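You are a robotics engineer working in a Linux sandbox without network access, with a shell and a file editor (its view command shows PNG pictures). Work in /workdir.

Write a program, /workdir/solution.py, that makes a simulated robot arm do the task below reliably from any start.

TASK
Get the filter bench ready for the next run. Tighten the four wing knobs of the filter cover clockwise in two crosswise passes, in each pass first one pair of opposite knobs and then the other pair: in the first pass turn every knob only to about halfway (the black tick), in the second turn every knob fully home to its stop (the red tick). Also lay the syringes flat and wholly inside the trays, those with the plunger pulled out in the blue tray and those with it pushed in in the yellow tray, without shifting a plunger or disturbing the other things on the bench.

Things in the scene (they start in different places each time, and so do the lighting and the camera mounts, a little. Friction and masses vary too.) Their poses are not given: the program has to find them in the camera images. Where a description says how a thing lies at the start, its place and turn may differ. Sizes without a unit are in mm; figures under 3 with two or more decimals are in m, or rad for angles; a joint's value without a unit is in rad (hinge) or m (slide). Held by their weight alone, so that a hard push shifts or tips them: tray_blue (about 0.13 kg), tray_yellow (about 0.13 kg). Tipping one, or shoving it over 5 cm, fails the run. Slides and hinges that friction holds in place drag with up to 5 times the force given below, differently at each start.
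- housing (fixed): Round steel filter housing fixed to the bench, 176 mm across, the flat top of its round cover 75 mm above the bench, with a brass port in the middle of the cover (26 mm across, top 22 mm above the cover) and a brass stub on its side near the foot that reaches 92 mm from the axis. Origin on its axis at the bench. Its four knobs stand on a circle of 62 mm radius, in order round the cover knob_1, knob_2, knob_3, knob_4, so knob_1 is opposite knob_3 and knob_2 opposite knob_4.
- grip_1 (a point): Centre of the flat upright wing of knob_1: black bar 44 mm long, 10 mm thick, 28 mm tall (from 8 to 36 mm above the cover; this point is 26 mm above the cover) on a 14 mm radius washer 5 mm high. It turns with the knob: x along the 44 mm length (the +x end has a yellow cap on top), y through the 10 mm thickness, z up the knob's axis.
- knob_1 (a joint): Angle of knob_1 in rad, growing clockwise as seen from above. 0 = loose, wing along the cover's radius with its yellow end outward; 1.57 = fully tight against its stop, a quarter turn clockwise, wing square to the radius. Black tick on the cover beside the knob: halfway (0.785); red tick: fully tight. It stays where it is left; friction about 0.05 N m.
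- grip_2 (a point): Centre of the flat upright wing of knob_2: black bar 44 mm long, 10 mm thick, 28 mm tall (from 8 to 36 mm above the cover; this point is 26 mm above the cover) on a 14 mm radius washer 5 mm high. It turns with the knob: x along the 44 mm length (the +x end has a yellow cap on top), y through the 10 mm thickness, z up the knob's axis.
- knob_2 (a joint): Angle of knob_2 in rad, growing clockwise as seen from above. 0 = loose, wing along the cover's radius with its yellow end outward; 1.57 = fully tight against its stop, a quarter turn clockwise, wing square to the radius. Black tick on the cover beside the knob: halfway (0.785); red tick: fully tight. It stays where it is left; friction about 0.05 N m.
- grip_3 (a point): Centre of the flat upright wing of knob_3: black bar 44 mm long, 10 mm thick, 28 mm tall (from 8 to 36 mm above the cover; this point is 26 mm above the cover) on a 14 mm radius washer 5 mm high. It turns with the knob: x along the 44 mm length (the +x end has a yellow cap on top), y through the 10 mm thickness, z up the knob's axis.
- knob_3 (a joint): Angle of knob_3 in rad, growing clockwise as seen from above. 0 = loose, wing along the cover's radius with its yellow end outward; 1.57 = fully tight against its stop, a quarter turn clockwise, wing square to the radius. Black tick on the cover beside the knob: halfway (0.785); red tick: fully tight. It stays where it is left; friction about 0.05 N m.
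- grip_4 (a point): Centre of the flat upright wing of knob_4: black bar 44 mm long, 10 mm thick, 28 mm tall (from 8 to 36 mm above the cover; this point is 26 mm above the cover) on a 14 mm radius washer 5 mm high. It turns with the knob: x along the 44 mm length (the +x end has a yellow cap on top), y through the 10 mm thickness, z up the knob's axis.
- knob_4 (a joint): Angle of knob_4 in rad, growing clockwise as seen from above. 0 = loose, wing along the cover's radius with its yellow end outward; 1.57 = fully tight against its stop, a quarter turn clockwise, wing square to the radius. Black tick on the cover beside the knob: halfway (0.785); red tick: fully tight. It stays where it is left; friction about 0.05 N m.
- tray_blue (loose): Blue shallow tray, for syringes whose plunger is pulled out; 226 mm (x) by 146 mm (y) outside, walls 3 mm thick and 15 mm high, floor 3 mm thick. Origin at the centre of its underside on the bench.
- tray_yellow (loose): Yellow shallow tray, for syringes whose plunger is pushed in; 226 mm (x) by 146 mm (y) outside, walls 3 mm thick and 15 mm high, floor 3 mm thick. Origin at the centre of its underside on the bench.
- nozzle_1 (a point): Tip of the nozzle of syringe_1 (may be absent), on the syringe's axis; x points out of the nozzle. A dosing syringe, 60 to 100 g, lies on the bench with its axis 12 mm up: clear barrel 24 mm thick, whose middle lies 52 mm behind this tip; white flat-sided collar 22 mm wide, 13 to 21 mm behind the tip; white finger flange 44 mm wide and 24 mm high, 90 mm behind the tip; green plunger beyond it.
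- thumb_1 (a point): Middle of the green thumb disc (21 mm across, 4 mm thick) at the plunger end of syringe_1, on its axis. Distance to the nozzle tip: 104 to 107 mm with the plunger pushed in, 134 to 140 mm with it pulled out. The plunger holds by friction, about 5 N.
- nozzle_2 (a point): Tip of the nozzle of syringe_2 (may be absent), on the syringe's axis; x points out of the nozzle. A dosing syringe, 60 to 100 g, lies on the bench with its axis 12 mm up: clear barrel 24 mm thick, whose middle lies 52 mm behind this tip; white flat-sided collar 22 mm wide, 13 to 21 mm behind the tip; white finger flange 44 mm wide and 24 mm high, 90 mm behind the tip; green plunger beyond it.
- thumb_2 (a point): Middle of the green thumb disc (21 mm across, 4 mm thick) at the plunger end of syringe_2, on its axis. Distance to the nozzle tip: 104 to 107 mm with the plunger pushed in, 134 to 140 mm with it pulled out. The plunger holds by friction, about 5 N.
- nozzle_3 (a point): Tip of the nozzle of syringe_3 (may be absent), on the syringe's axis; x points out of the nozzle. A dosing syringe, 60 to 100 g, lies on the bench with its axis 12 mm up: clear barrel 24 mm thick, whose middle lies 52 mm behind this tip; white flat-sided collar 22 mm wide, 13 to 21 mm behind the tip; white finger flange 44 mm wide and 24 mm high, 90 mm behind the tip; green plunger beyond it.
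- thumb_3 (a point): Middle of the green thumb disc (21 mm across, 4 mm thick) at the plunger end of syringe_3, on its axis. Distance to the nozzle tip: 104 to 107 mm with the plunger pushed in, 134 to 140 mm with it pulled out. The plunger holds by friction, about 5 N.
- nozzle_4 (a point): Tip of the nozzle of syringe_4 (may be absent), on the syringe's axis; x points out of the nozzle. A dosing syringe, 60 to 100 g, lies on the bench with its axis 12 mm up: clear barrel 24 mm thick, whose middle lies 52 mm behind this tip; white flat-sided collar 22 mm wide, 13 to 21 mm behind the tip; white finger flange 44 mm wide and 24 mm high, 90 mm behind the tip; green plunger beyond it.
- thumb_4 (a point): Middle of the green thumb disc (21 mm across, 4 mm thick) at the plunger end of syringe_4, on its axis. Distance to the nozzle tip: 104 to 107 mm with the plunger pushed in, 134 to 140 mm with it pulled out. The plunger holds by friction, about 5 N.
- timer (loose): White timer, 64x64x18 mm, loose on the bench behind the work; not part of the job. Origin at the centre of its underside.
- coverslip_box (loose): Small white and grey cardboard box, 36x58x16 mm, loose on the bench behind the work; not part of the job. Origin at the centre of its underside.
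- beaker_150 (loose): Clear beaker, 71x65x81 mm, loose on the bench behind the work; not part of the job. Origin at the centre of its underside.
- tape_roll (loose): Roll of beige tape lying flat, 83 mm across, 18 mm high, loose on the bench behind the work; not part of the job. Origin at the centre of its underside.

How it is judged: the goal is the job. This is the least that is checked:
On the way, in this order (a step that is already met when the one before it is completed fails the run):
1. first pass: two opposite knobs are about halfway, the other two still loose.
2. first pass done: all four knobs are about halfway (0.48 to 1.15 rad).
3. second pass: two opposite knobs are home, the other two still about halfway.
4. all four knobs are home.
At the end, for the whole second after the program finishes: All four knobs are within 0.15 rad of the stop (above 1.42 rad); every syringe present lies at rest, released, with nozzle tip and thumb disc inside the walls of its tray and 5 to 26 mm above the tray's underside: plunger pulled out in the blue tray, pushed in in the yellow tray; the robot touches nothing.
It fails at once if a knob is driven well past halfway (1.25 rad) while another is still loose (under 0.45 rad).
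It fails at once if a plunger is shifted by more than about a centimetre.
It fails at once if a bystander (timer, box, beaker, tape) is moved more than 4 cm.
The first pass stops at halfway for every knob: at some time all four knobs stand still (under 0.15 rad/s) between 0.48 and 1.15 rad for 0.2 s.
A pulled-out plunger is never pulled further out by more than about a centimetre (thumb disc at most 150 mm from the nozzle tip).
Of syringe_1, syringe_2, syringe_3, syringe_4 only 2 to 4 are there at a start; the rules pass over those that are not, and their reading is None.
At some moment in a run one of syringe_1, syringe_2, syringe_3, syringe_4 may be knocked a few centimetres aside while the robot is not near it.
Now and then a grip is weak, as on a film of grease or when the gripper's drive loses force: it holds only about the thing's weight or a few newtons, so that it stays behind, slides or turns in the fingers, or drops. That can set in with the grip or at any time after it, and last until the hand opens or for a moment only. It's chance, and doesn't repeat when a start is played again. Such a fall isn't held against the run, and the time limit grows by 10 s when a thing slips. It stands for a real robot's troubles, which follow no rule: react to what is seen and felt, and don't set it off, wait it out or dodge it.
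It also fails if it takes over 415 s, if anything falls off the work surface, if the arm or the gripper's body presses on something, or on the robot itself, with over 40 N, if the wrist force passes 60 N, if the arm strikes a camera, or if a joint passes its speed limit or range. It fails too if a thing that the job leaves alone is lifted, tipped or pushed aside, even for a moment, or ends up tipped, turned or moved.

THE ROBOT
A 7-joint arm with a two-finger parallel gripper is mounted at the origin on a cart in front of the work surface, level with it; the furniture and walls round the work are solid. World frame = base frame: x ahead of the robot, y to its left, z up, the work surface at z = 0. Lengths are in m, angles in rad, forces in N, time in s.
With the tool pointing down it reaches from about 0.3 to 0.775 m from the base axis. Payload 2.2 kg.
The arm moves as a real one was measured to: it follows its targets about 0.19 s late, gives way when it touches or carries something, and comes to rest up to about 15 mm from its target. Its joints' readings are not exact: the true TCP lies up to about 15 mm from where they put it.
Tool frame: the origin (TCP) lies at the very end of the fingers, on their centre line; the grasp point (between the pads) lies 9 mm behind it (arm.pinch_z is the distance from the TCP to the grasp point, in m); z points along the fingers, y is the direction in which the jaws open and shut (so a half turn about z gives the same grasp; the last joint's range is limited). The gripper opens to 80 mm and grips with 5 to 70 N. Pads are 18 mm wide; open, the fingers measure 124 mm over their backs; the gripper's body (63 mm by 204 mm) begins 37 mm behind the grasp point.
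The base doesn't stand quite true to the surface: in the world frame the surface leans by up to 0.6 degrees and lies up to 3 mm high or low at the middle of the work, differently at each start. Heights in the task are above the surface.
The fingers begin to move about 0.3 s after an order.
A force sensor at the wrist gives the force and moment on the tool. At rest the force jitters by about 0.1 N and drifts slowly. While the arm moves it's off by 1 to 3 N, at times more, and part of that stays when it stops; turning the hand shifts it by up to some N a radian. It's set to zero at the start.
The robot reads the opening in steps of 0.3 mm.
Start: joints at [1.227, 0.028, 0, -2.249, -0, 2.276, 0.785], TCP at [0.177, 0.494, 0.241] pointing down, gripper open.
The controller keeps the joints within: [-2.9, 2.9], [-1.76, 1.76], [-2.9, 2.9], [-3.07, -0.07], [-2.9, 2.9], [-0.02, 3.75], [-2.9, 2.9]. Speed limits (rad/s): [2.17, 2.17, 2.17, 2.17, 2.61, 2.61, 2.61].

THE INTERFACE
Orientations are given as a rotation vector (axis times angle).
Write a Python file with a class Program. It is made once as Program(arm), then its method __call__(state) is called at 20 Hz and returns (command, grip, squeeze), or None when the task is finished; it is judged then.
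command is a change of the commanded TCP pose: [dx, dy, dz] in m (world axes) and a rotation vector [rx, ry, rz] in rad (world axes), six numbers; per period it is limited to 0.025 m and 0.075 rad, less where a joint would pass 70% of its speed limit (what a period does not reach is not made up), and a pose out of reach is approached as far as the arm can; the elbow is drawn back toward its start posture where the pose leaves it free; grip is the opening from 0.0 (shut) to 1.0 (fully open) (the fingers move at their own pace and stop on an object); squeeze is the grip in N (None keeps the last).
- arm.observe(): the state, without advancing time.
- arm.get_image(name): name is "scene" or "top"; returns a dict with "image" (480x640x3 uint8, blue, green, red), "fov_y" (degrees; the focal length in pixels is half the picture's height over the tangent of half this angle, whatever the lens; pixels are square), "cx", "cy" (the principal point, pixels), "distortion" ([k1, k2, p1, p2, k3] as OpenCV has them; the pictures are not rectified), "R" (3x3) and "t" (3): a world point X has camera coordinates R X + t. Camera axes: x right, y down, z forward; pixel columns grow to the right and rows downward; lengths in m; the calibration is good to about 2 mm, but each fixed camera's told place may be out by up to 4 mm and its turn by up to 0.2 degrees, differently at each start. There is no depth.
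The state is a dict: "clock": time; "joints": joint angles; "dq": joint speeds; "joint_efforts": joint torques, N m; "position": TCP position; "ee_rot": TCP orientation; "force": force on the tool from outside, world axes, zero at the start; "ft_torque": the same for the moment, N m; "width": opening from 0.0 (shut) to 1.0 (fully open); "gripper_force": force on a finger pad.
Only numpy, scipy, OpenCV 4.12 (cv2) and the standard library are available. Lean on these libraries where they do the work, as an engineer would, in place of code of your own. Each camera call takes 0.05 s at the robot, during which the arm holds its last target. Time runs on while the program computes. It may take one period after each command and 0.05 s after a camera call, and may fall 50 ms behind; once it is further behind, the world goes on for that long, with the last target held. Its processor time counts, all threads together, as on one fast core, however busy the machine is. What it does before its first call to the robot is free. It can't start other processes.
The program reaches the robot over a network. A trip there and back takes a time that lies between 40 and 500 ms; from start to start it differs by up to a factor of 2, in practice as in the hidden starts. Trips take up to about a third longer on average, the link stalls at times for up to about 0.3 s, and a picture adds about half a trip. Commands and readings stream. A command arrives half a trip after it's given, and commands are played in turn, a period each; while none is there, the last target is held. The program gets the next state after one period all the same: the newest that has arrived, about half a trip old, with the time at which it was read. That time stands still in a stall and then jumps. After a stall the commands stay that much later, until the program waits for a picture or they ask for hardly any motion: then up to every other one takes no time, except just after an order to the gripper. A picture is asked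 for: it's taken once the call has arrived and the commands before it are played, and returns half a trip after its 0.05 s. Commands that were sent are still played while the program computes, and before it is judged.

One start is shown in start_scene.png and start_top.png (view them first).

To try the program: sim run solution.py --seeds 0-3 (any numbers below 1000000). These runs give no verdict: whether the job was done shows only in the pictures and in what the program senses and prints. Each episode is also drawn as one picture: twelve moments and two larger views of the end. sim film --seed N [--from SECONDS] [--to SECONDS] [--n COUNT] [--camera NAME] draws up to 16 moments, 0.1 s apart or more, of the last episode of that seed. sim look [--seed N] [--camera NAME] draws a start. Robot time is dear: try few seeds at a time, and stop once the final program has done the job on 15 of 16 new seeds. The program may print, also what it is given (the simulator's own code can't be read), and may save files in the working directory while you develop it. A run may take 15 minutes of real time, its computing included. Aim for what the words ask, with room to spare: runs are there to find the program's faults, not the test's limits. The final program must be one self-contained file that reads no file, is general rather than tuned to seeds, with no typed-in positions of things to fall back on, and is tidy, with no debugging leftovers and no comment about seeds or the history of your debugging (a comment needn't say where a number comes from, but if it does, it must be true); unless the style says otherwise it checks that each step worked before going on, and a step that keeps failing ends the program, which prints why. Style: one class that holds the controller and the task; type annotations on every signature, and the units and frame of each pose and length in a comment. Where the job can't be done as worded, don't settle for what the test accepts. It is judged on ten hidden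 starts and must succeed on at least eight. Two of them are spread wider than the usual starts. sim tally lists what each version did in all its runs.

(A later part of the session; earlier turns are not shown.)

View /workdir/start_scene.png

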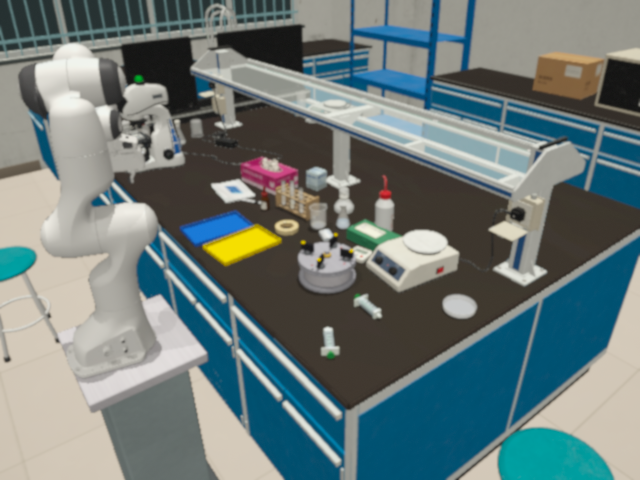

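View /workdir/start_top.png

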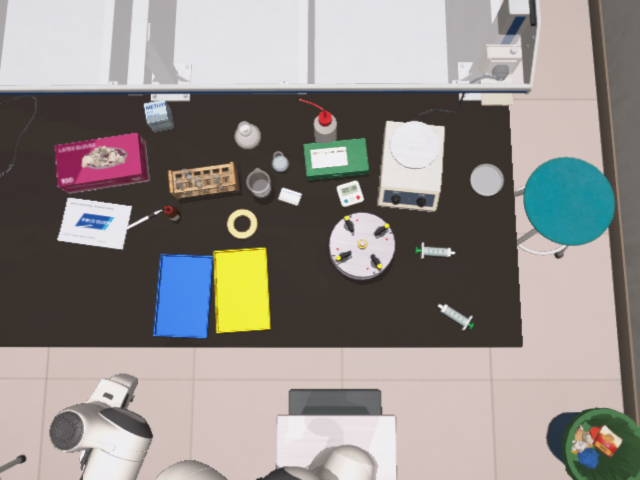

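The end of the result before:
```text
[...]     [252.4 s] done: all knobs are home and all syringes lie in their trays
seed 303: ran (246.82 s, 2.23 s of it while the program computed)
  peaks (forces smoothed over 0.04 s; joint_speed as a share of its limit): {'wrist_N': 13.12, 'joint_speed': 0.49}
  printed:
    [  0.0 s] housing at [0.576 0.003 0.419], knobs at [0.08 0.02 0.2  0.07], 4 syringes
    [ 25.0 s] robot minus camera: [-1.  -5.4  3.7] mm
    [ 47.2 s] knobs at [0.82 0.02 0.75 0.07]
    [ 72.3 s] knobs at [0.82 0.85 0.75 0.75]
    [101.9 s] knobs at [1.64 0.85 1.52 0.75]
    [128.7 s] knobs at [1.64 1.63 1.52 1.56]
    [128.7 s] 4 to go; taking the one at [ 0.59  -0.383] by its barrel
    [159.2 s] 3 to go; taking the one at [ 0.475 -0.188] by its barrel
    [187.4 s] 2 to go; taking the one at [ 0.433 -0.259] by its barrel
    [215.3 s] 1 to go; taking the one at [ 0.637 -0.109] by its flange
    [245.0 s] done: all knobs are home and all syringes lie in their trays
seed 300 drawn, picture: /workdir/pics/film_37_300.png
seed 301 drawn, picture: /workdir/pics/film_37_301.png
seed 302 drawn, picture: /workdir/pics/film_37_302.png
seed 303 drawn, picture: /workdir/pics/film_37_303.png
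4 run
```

```bash
cd /workdir; cat > fin.py <<'E'
import cv2,glob,sys,numpy as np,os
o=[]
for s in sys.argv[1:]:
    im=cv2.imread(max(glob.glob(f'pics/film_*_{s}.png'),key=os.path.getmtime))
    a=cv2.resize(im[0:225,0:300][60:185,80:260],(432,300),interpolation=2)
    t=cv2.resize(im[675+140:675+340,70:500],None,fx=2.2,fy=2.2,interpolation=2)
    o.append(cv2.putText(t,s,(5,25),0,.8,(0,0,255),2))
o+=[o[0]*0]*(len(o)%2)
cv2.imwrite('m.png',np.vstack([np.hstack(o[i:i+2]) for i in range(0,len(o),2)]))
E
sim run solution.py --seeds 304-307 | grep -v 'knobs at \[.*\]$'; python3 fin.py $(seq 300 307)
```

View /workdir/m.png

```text
seed 304: ran (214.9 s, 1.14 s of it while the program computed)
  peaks (forces smoothed over 0.04 s; joint_speed as a share of its limit): {'wrist_N': 15.56, 'joint_speed': 0.49}
  printed:
    [  0.0 s] housing at [0.498 0.138 0.852], knobs at [ 0.13  0.06  0.05 -0.06], 3 syringes
    [ 24.2 s] robot minus camera: [ 7.1 -8.8  5.9] mm
    [122.8 s] 3 to go; taking the one at [ 0.516 -0.107] by its barrel
    [152.7 s] 2 to go; taking the one at [ 0.537 -0.433] by its barrel
    [183.1 s] 1 to go; taking the one at [ 0.507 -0.365] by its barrel
    [213.1 s] done: all knobs are home and all syringes lie in their trays
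seed 305: ran (251.07 s, 1.89 s of it while the program computed)
  peaks (forces smoothed over 0.04 s; joint_speed as a share of its limit): {'wrist_N': 14.31, 'joint_speed': 0.49}
  printed:
    [  0.0 s] housing at [ 0.567 -0.042  0.352], knobs at [ 0.1   0.18  0.18 -0.11], 4 syringes
    [ 25.6 s] robot minus camera: [  3.6 -10.8   2.2] mm
    [130.0 s] 4 to go; taking the one at [ 0.538 -0.31 ] by its barrel
    [160.8 s] 3 to go; taking the one at [ 0.492 -0.209] by its barrel
    [187.9 s] 2 to go; taking the one at [ 0.408 -0.197] by its barrel
    [217.2 s] 1 to go; taking the one at [ 0.586 -0.207] by its flange
    [249.2 s] done: all knobs are home and all syringes lie in their trays
seed 306: ran (220.02 s, 1.32 s of it while the program computed)
  peaks (forces smoothed over 0.04 s; joint_speed as a share of its limit): {'wrist_N': 14.73, 'joint_speed': 0.5}
  printed:
    [  0.0 s] housing at [0.504 0.076 1.249], knobs at [ 0.16  0.12  0.13 -0.08], 3 syringes
    [ 25.1 s] robot minus camera: [ 3.2 -5.6  7.8] mm
    [126.4 s] 3 to go; taking the one at [ 0.463 -0.288] by its barrel
    [156.4 s] 2 to go; taking the one at [ 0.55  -0.383] by its barrel
    [186.2 s] 1 to go; taking the one at [ 0.639 -0.162] by its barrel
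    [218.1 s] done: all knobs are home and all syringes lie in their trays
seed 307: ran (233.39 s, 1.38 s of it while the program computed)
  peaks (forces smoothed over 0.04 s; joint_speed as a share of its limit): {'wrist_N': 12.46, 'joint_speed': 0.48}
  printed:
    [  0.0 s] housing at [ 0.535 -0.037  0.858], knobs at [0.17 0.06 0.1  0.05], 3 syringes
    [ 24.5 s] robot minus camera: [  1.6 -11.5   4.7] mm
    [125.5 s] 3 to go; taking the one at [ 0.525 -0.369] by its barrel
    [140.2 s] the syringe has slipped out of the fingers
    [145.9 s] 3 to go; taking the one at [ 0.534 -0.368] by its barrel
    [175.3 s] 2 to go; taking the one at [ 0.589 -0.21 ] by its barrel
    [203.7 s] 1 to go; taking the one at [ 0.455 -0.207] by its barrel
    [231.5 s] done: all knobs are home and all syringes lie in their trays
seed 304 drawn, picture: /workdir/pics/film_41_304.png
seed 305 drawn, picture: /workdir/pics/film_41_305.png
seed 306 drawn, picture: /workdir/pics/film_41_306.png
seed 307 drawn, picture: /workdir/pics/film_41_307.png
4 run
```

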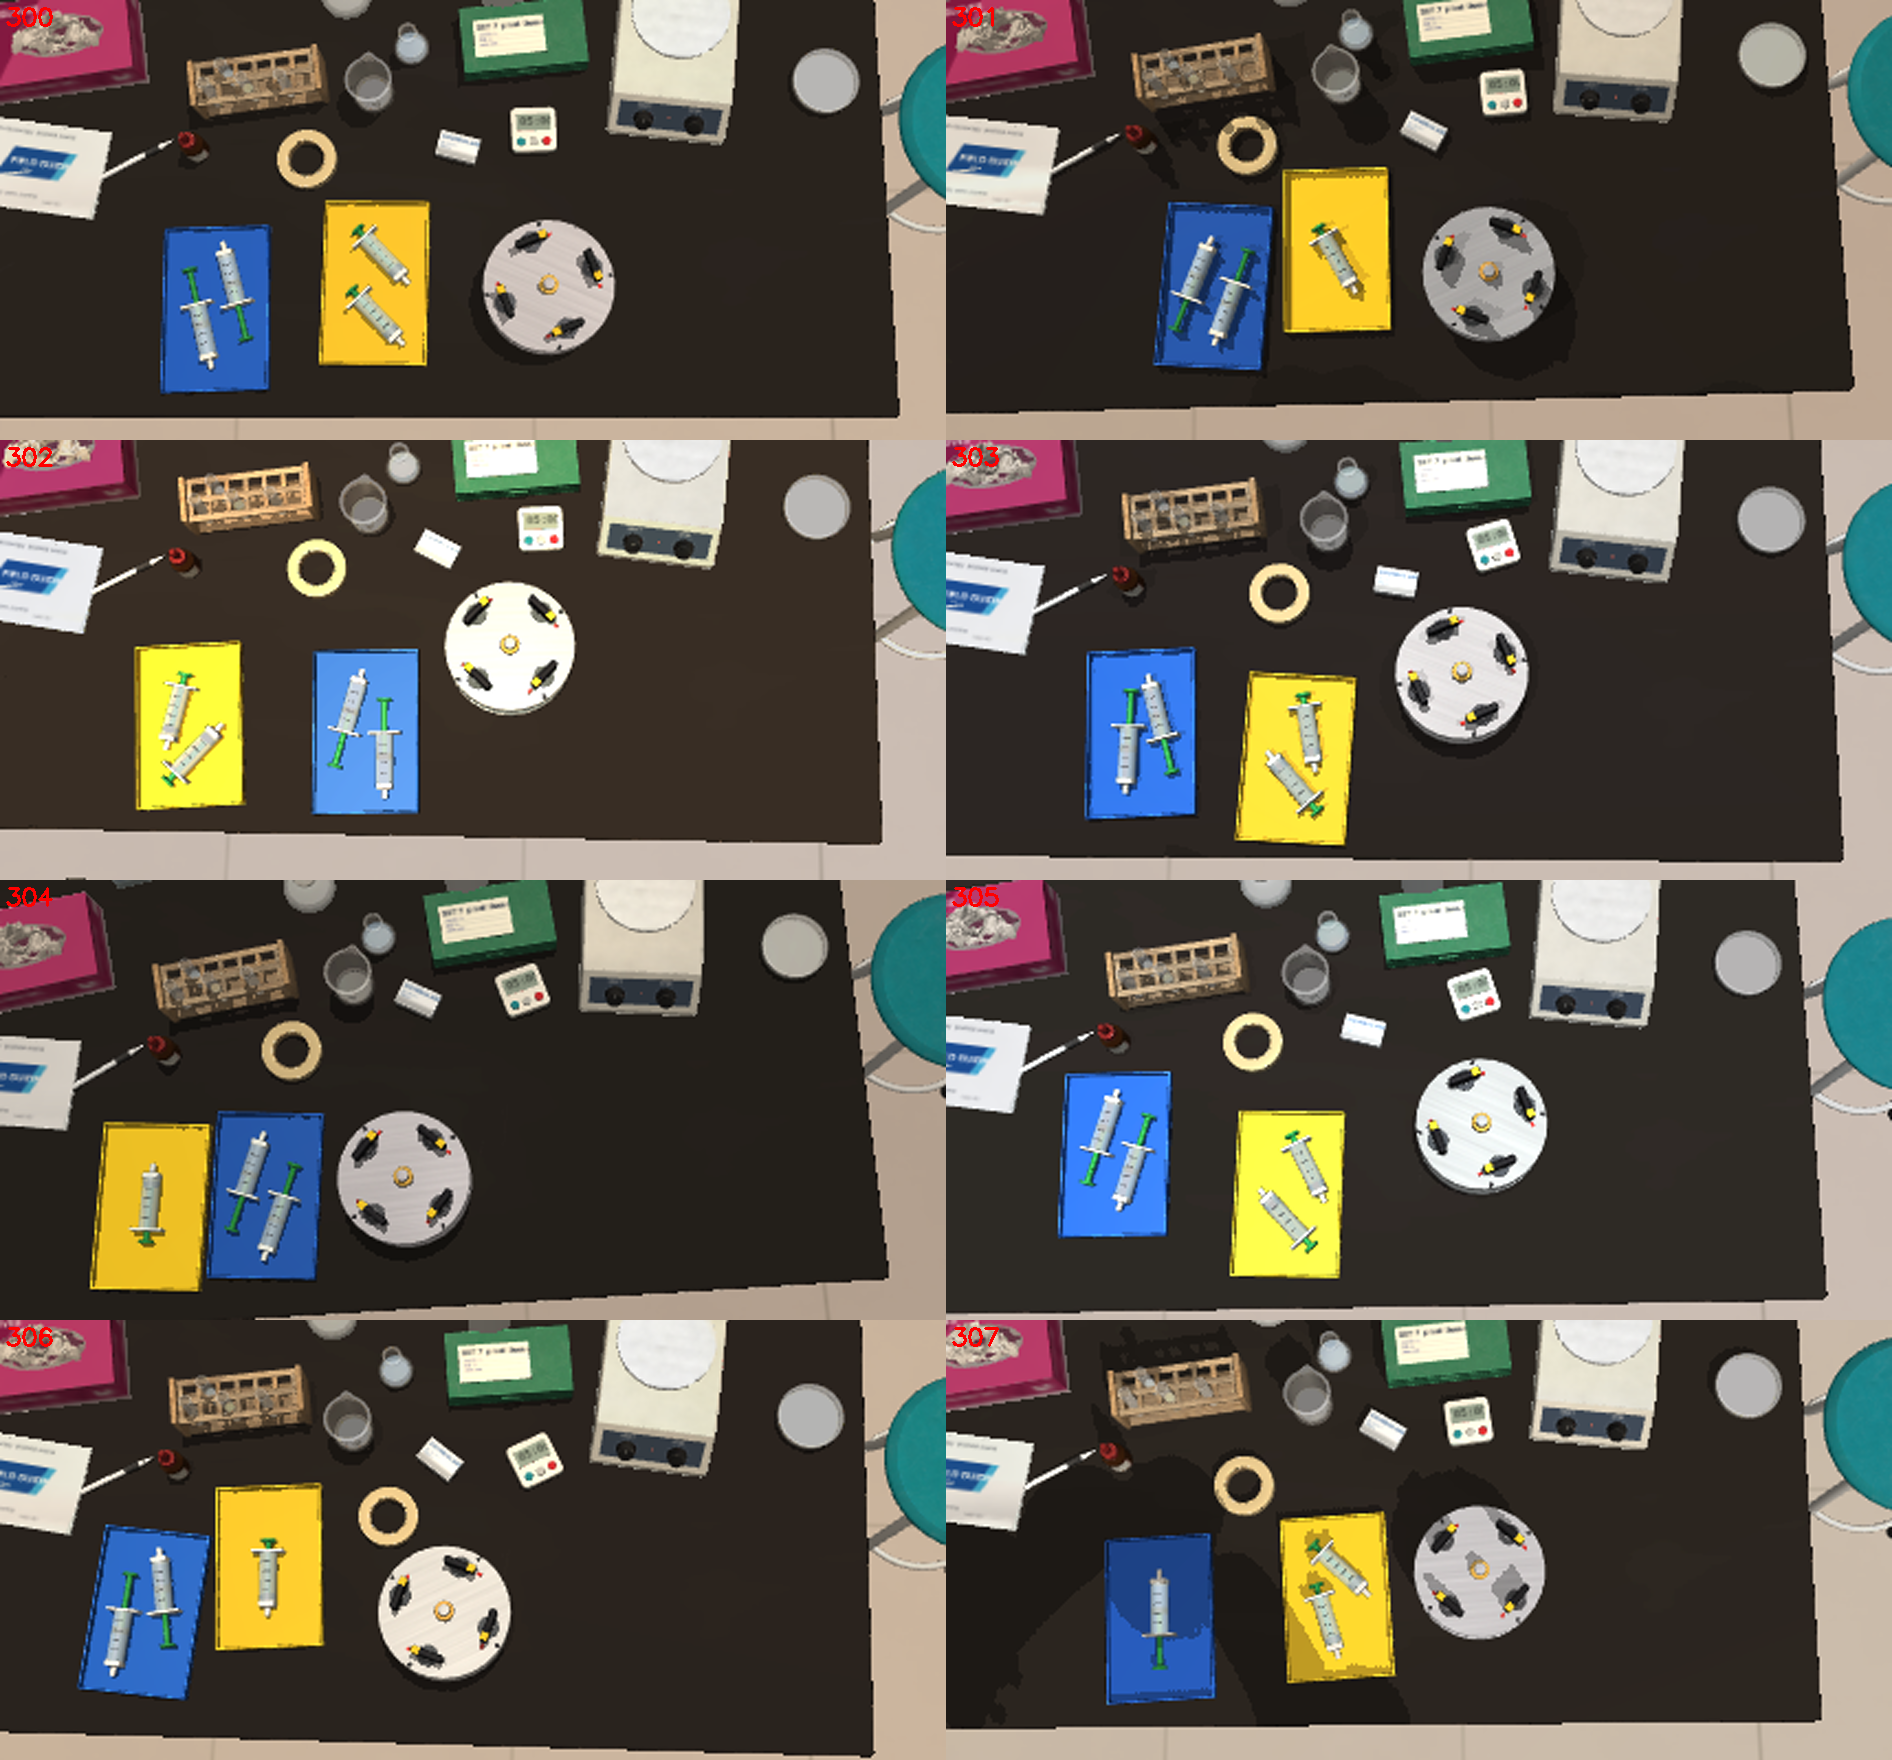

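```bash
cd /workdir; sim run solution.py --seeds 1013 | grep -v 'knobs at \[.*\]$'; sim run solution.py --seeds 308-311 | grep -v 'knobs at \[.*\]$'
```

```text
seed 1013: ran (250.89 s, 2.2 s of it while the program computed)
  peaks (forces smoothed over 0.04 s; joint_speed as a share of its limit): {'wrist_N': 13.77, 'joint_speed': 0.48}
  printed:
    [  0.0 s] housing at [ 0.571 -0.043  0.536], knobs at [-0.02  0.11  0.05  0.03], 4 syringes
    [ 25.0 s] robot minus camera: [ 5.8 -6.1  2.8] mm
    [129.7 s] 4 to go; taking the one at [ 0.436 -0.406] by its barrel
    [160.6 s] 3 to go; taking the one at [ 0.553 -0.316] by its barrel
    [190.7 s] 2 to go; taking the one at [ 0.412 -0.151] by its barrel
    [218.1 s] 1 to go; taking the one at [ 0.667 -0.169] by its flange
    [248.9 s] done: all knobs are home and all syringes lie in their trays
seed 1013 drawn, picture: /workdir/pics/film_42_1013.png
1 run
seed 308: ran (219.64 s, 1.48 s of it while the program computed)
  peaks (forces smoothed over 0.04 s; joint_speed as a share of its limit): {'wrist_N': 14.19, 'joint_speed': 0.48}
  printed:
    [  0.0 s] housing at [0.648 0.01  0.579], knobs at [ 0.11  0.11  0.16 -0.07], 3 syringes
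    [ 25.0 s] robot minus camera: [ 6.2 -7.2  4.7] mm
    [129.3 s] 3 to go; taking the one at [ 0.487 -0.32 ] by its barrel
    [158.6 s] 2 to go; taking the one at [ 0.498 -0.426] by its barrel
    [189.3 s] 1 to go; taking the one at [ 0.505 -0.108] by its barrel
    [217.8 s] done: all knobs are home and all syringes lie in their trays
seed 309: ran (217.62 s, 1.63 s of it while the program computed)
  peaks (forces smoothed over 0.04 s; joint_speed as a share of its limit): {'wrist_N': 13.34, 'joint_speed': 0.48}
  printed:
    [  0.0 s] housing at [ 0.477 -0.104  0.837], knobs at [-0.03  0.04  0.19  0.07], 3 syringes
    [ 25.0 s] robot minus camera: [-5.6 -3.   1.8] mm
    [127.3 s] 3 to go; taking the one at [ 0.586 -0.29 ] by its barrel
    [155.2 s] 2 to go; taking the one at [ 0.536 -0.434] by its barrel
    [184.6 s] 1 to go; taking the one at [ 0.618 -0.191] by its flange
    [215.8 s] done: all knobs are home and all syringes lie in their trays
seed 310: ran (254.8 s, 2.5 s of it while the program computed)
  peaks (forces smoothed over 0.04 s; joint_speed as a share of its limit): {'wrist_N': 12.32, 'joint_speed': 0.57}
  printed:
    [  0.0 s] housing at [0.579 0.021 1.169], knobs at [0.09 0.02 0.07 0.04], 4 syringes
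    [ 25.3 s] robot minus camera: [ 5.1 -6.7  4.5] mm
    [129.5 s] 4 to go; taking the one at [ 0.401 -0.199] by its barrel
    [157.5 s] 3 to go; taking the one at [ 0.471 -0.362] by its barrel
    [189.4 s] 2 to go; taking the one at [ 0.592 -0.229] by its barrel
    [219.9 s] 1 to go; taking the one at [ 0.51  -0.153] by its barrel
    [252.8 s] done: all knobs are home and all syringes lie in their trays
seed 311: ran (189.98 s, 1.48 s of it while the program computed)
  peaks (forces smoothed over 0.04 s; joint_speed as a share of its limit): {'wrist_N': 14.23, 'joint_speed': 0.49}
  printed:
    [  0.0 s] housing at [0.497 0.1   1.059], knobs at [0.03 0.14 0.17 0.11], 2 syringes
    [ 25.3 s] robot minus camera: [-1.  -5.8  5.4] mm
    [126.5 s] 2 to go; taking the one at [ 0.549 -0.316] by its barrel
    [158.1 s] 1 to go; taking the one at [ 0.542 -0.259] by its barrel
    [188.0 s] done: all knobs are home and all syringes lie in their trays
seed 308 drawn, picture: /workdir/pics/film_46_308.png
seed 309 drawn, picture: /workdir/pics/film_46_309.png
seed 310 drawn, picture: /workdir/pics/film_46_310.png
seed 311 drawn, picture: /workdir/pics/film_46_311.png
4 run
```

```bash
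cd /workdir; sim run solution.py --seeds 312-315 | grep -v 'knobs at \[.*\]$'; python3 fin.py $(seq 308 315) 1013; sim tally | tail -8
```

View /workdir/m.png

```text
seed 312: ran (254.45 s, 2.34 s of it while the program computed)
  peaks (forces smoothed over 0.04 s; joint_speed as a share of its limit): {'wrist_N': 15.53, 'joint_speed': 0.5}
  printed:
    [  0.0 s] housing at [ 0.558 -0.019  0.389], knobs at [-0.02  0.03  0.18  0.02], 4 syringes
    [ 25.8 s] robot minus camera: [ 7.7 -4.   4.7] mm
    [131.3 s] 4 to go; taking the one at [ 0.43  -0.376] by its barrel
    [162.3 s] 3 to go; taking the one at [ 0.52  -0.317] by its barrel
    [192.3 s] 2 to go; taking the one at [ 0.497 -0.176] by its flange
    [222.3 s] 1 to go; taking the one at [ 0.606 -0.228] by its flange
    [252.6 s] done: all knobs are home and all syringes lie in their trays
seed 313: ran (245.72 s, 2.04 s of it while the program computed)
  peaks (forces smoothed over 0.04 s; joint_speed as a share of its limit): {'wrist_N': 14.05, 'joint_speed': 0.54}
  printed:
    [  0.0 s] housing at [0.519 0.031 0.977], knobs at [0.01 0.1  0.05 0.05], 4 syringes
    [ 24.7 s] robot minus camera: [  2.6 -11.4   1.1] mm
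    [124.7 s] 4 to go; taking the one at [ 0.529 -0.318] by its barrel
    [153.7 s] 3 to go; taking the one at [ 0.411 -0.229] by its barrel
    [182.9 s] 2 to go; taking the one at [ 0.487 -0.2  ] by its barrel
    [214.7 s] 1 to go; taking the one at [ 0.62  -0.263] by its barrel
    [243.9 s] done: all knobs are home and all syringes lie in their trays
seed 314: ran (184.73 s, 0.8 s of it while the program computed)
  peaks (forces smoothed over 0.04 s; joint_speed as a share of its limit): {'wrist_N': 15.2, 'joint_speed': 0.46}
  printed:
    [  0.0 s] housing at [ 0.491 -0.061  0.317], knobs at [ 0.06  0.13  0.15 -0.08], 2 syringes
    [ 24.9 s] robot minus camera: [ 5.1 -3.9  1.7] mm
    [124.7 s] 2 to go; taking the one at [ 0.421 -0.405] by its barrel
    [154.1 s] 1 to go; taking the one at [ 0.568 -0.219] by its barrel
    [183.0 s] done: all knobs are home and all syringes lie in their trays
seed 315: ran (221.9 s, 1.55 s of it while the program computed)
  peaks (forces smoothed over 0.04 s; joint_speed as a share of its limit): {'wrist_N': 15.62, 'joint_speed': 0.49}
  printed:
    [  0.0 s] housing at [ 0.486 -0.073  1.123], knobs at [-0.03  0.15  0.19  0.16], 3 syringes
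    [ 24.2 s] robot minus camera: [ 7.6 -2.6  4.9] mm
    [130.0 s] 3 to go; taking the one at [ 0.605 -0.32 ] by its barrel
    [158.4 s] 2 to go; taking the one at [ 0.475 -0.284] by its barrel
    [190.2 s] 1 to go; taking the one at [ 0.448 -0.349] by its barrel
    [220.1 s] done: all knobs are home and all syringes lie in their trays
seed 312 drawn, picture: /workdir/pics/film_50_312.png
seed 313 drawn, picture: /workdir/pics/film_50_313.png
seed 314 drawn, picture: /workdir/pics/film_50_314.png
seed 315 drawn, picture: /workdir/pics/film_50_315.png
4 run
version 7, dropdev.py: 1 runs, on seeds 123; peak wrist force 16 N, highest fall 96 mm, largest shift of a thing to be left alone 0 mm
version 8, dropdev.py: 1 runs, on seeds 111; peak wrist force 15 N, highest fall 850 mm, largest shift of a thing to be left alone 32 mm
version 9, dropdev.py: 1 runs, on seeds 124; peak wrist force 15 N, highest fall 95 mm, largest shift of a thing to be left alone 0 mm
version 10, dropdev.py: 1 runs, on seeds 101; peak wrist force 10 N, highest fall 1 mm, largest shift of a thing to be left alone 0 mm
version 11, dropdev.py: 1 runs, on seeds 101; peak wrist force 14 N, highest fall 559 mm, largest shift of a thing to be left alone 0 mm
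version 12, dropdev.py: 1 runs, on seeds 103; peak wrist force 14 N, highest fall 1 mm, largest shift of a thing to be left alone 0 mm
version 13, dev.py: 4 runs, on seeds 200-203; peak wrist force 16 N, highest fall 2 mm, largest shift of a thing to be left alone 0 mm
version 14, solution.py as it stands: 17 runs, on seeds 300-315,1013; peak wrist force 16 N, highest fall 0 mm, largest shift of a thing to be left alone 0 mm
```

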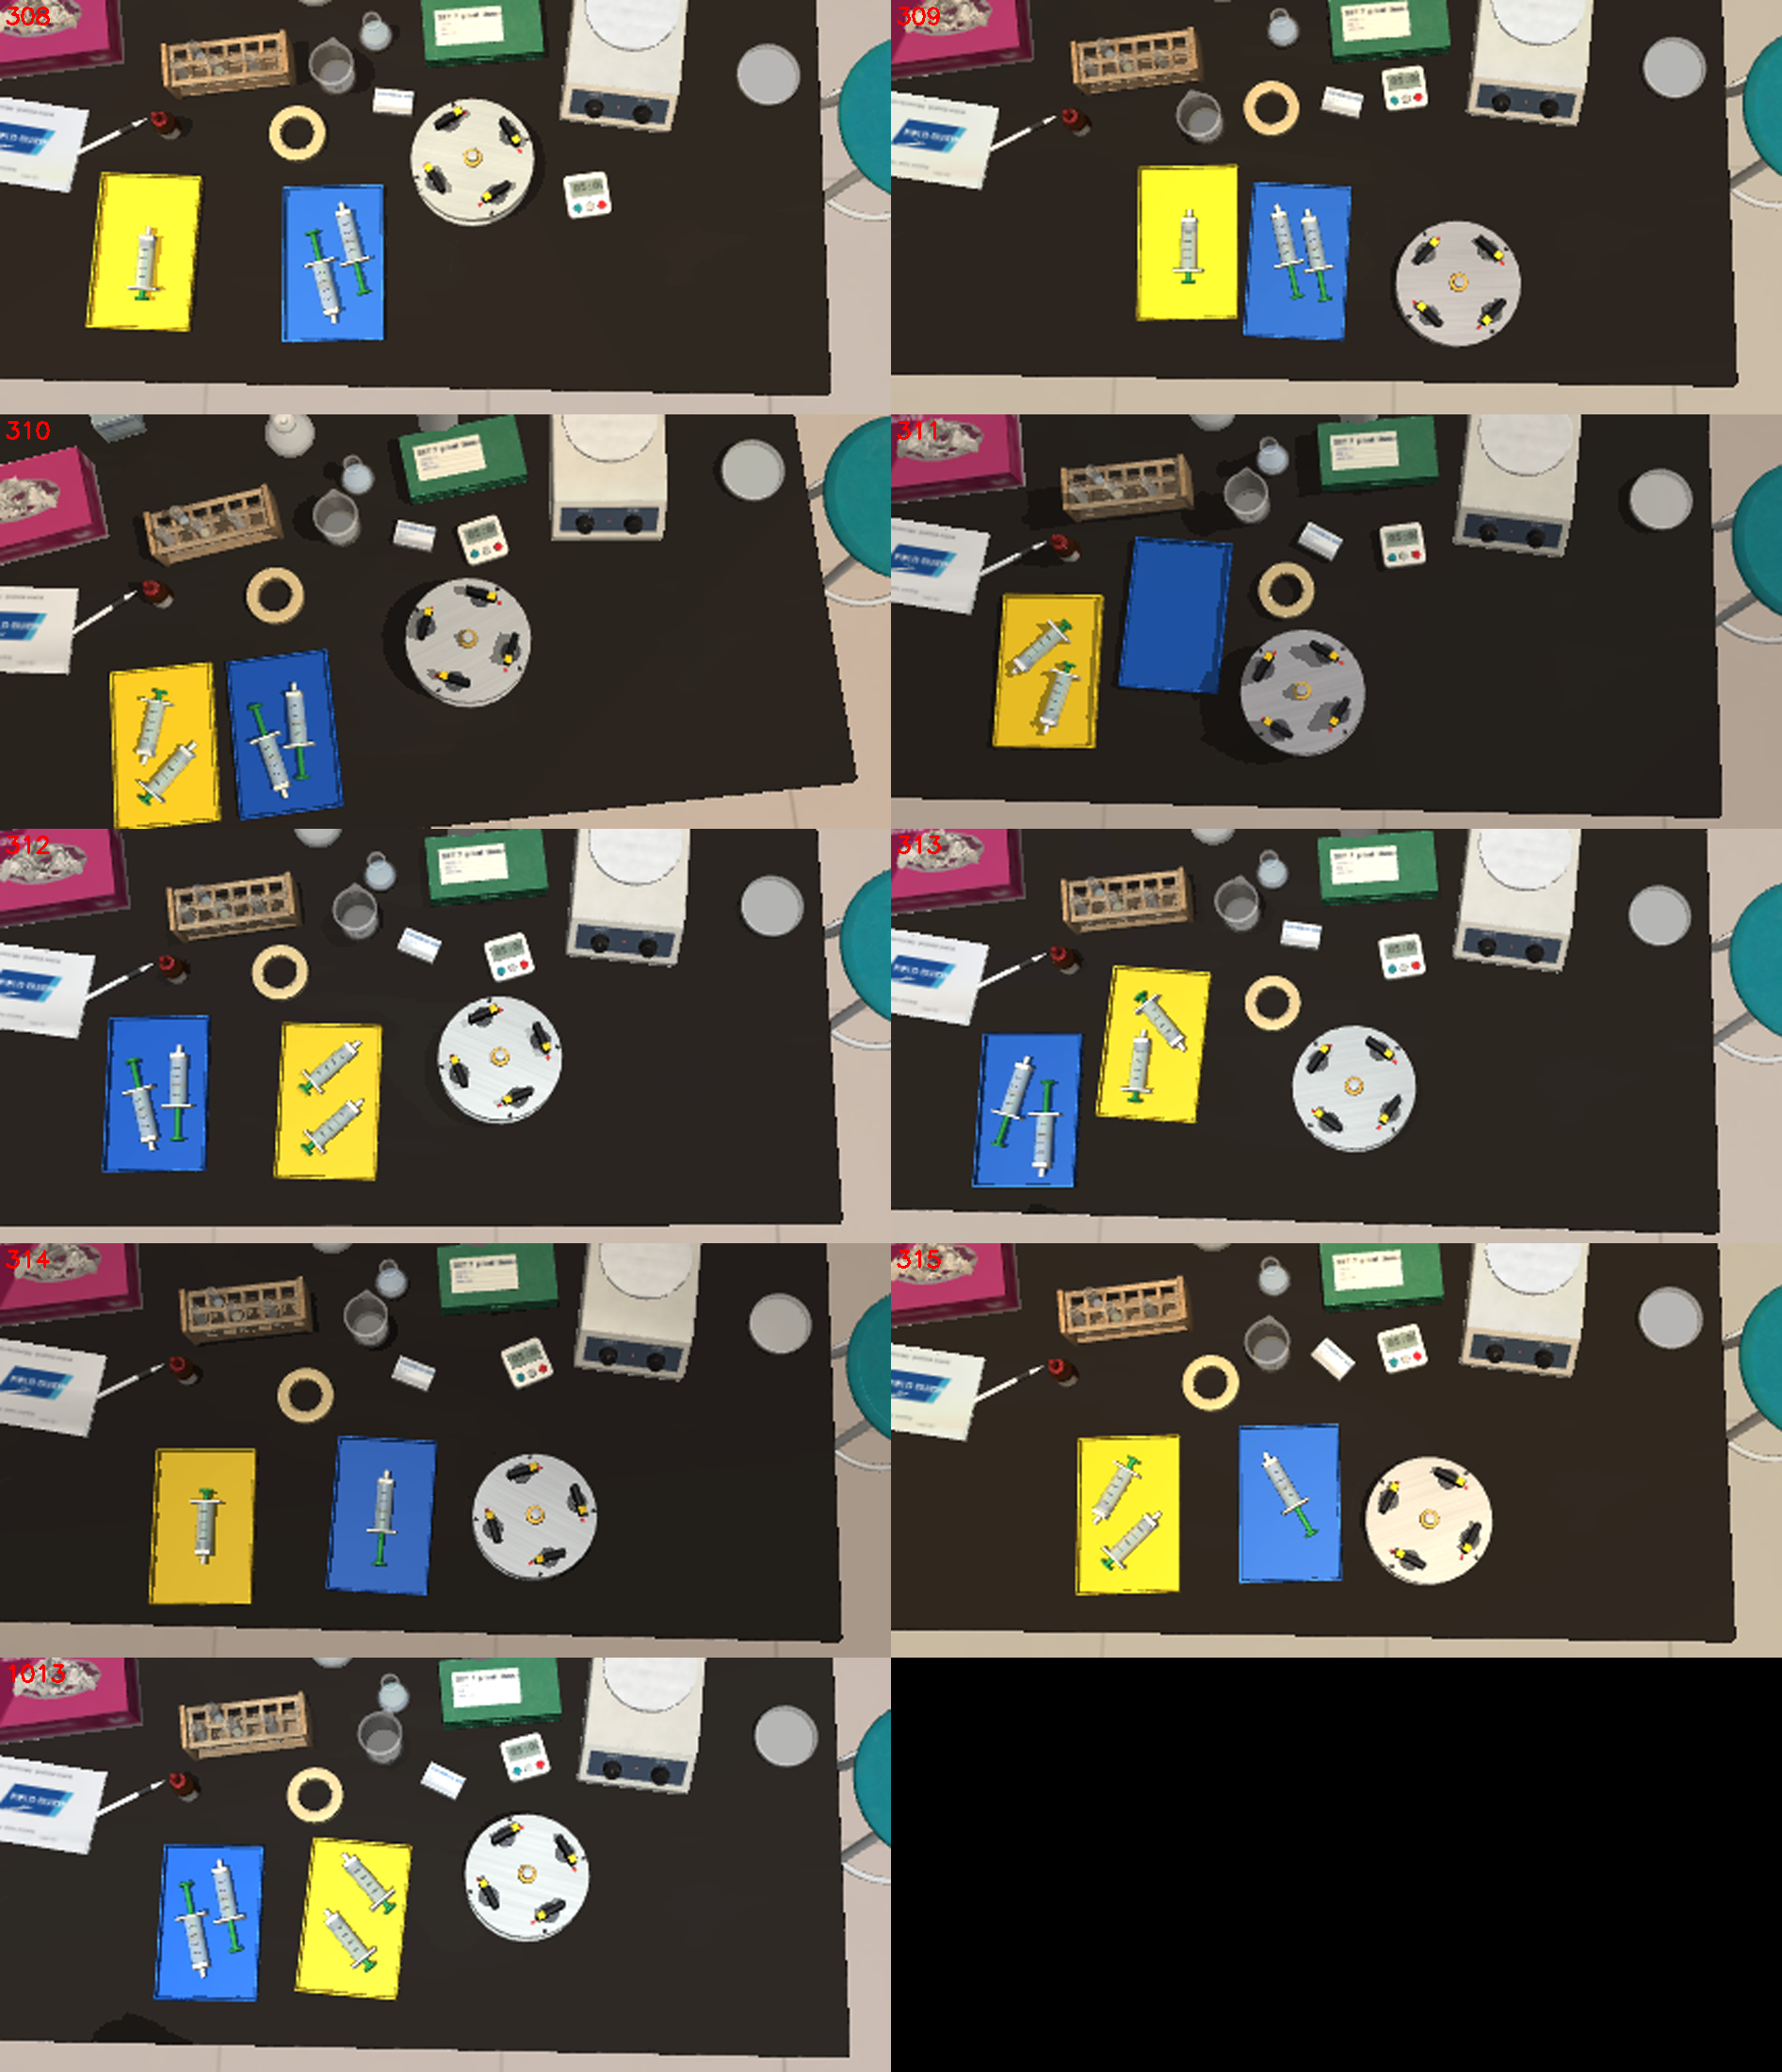

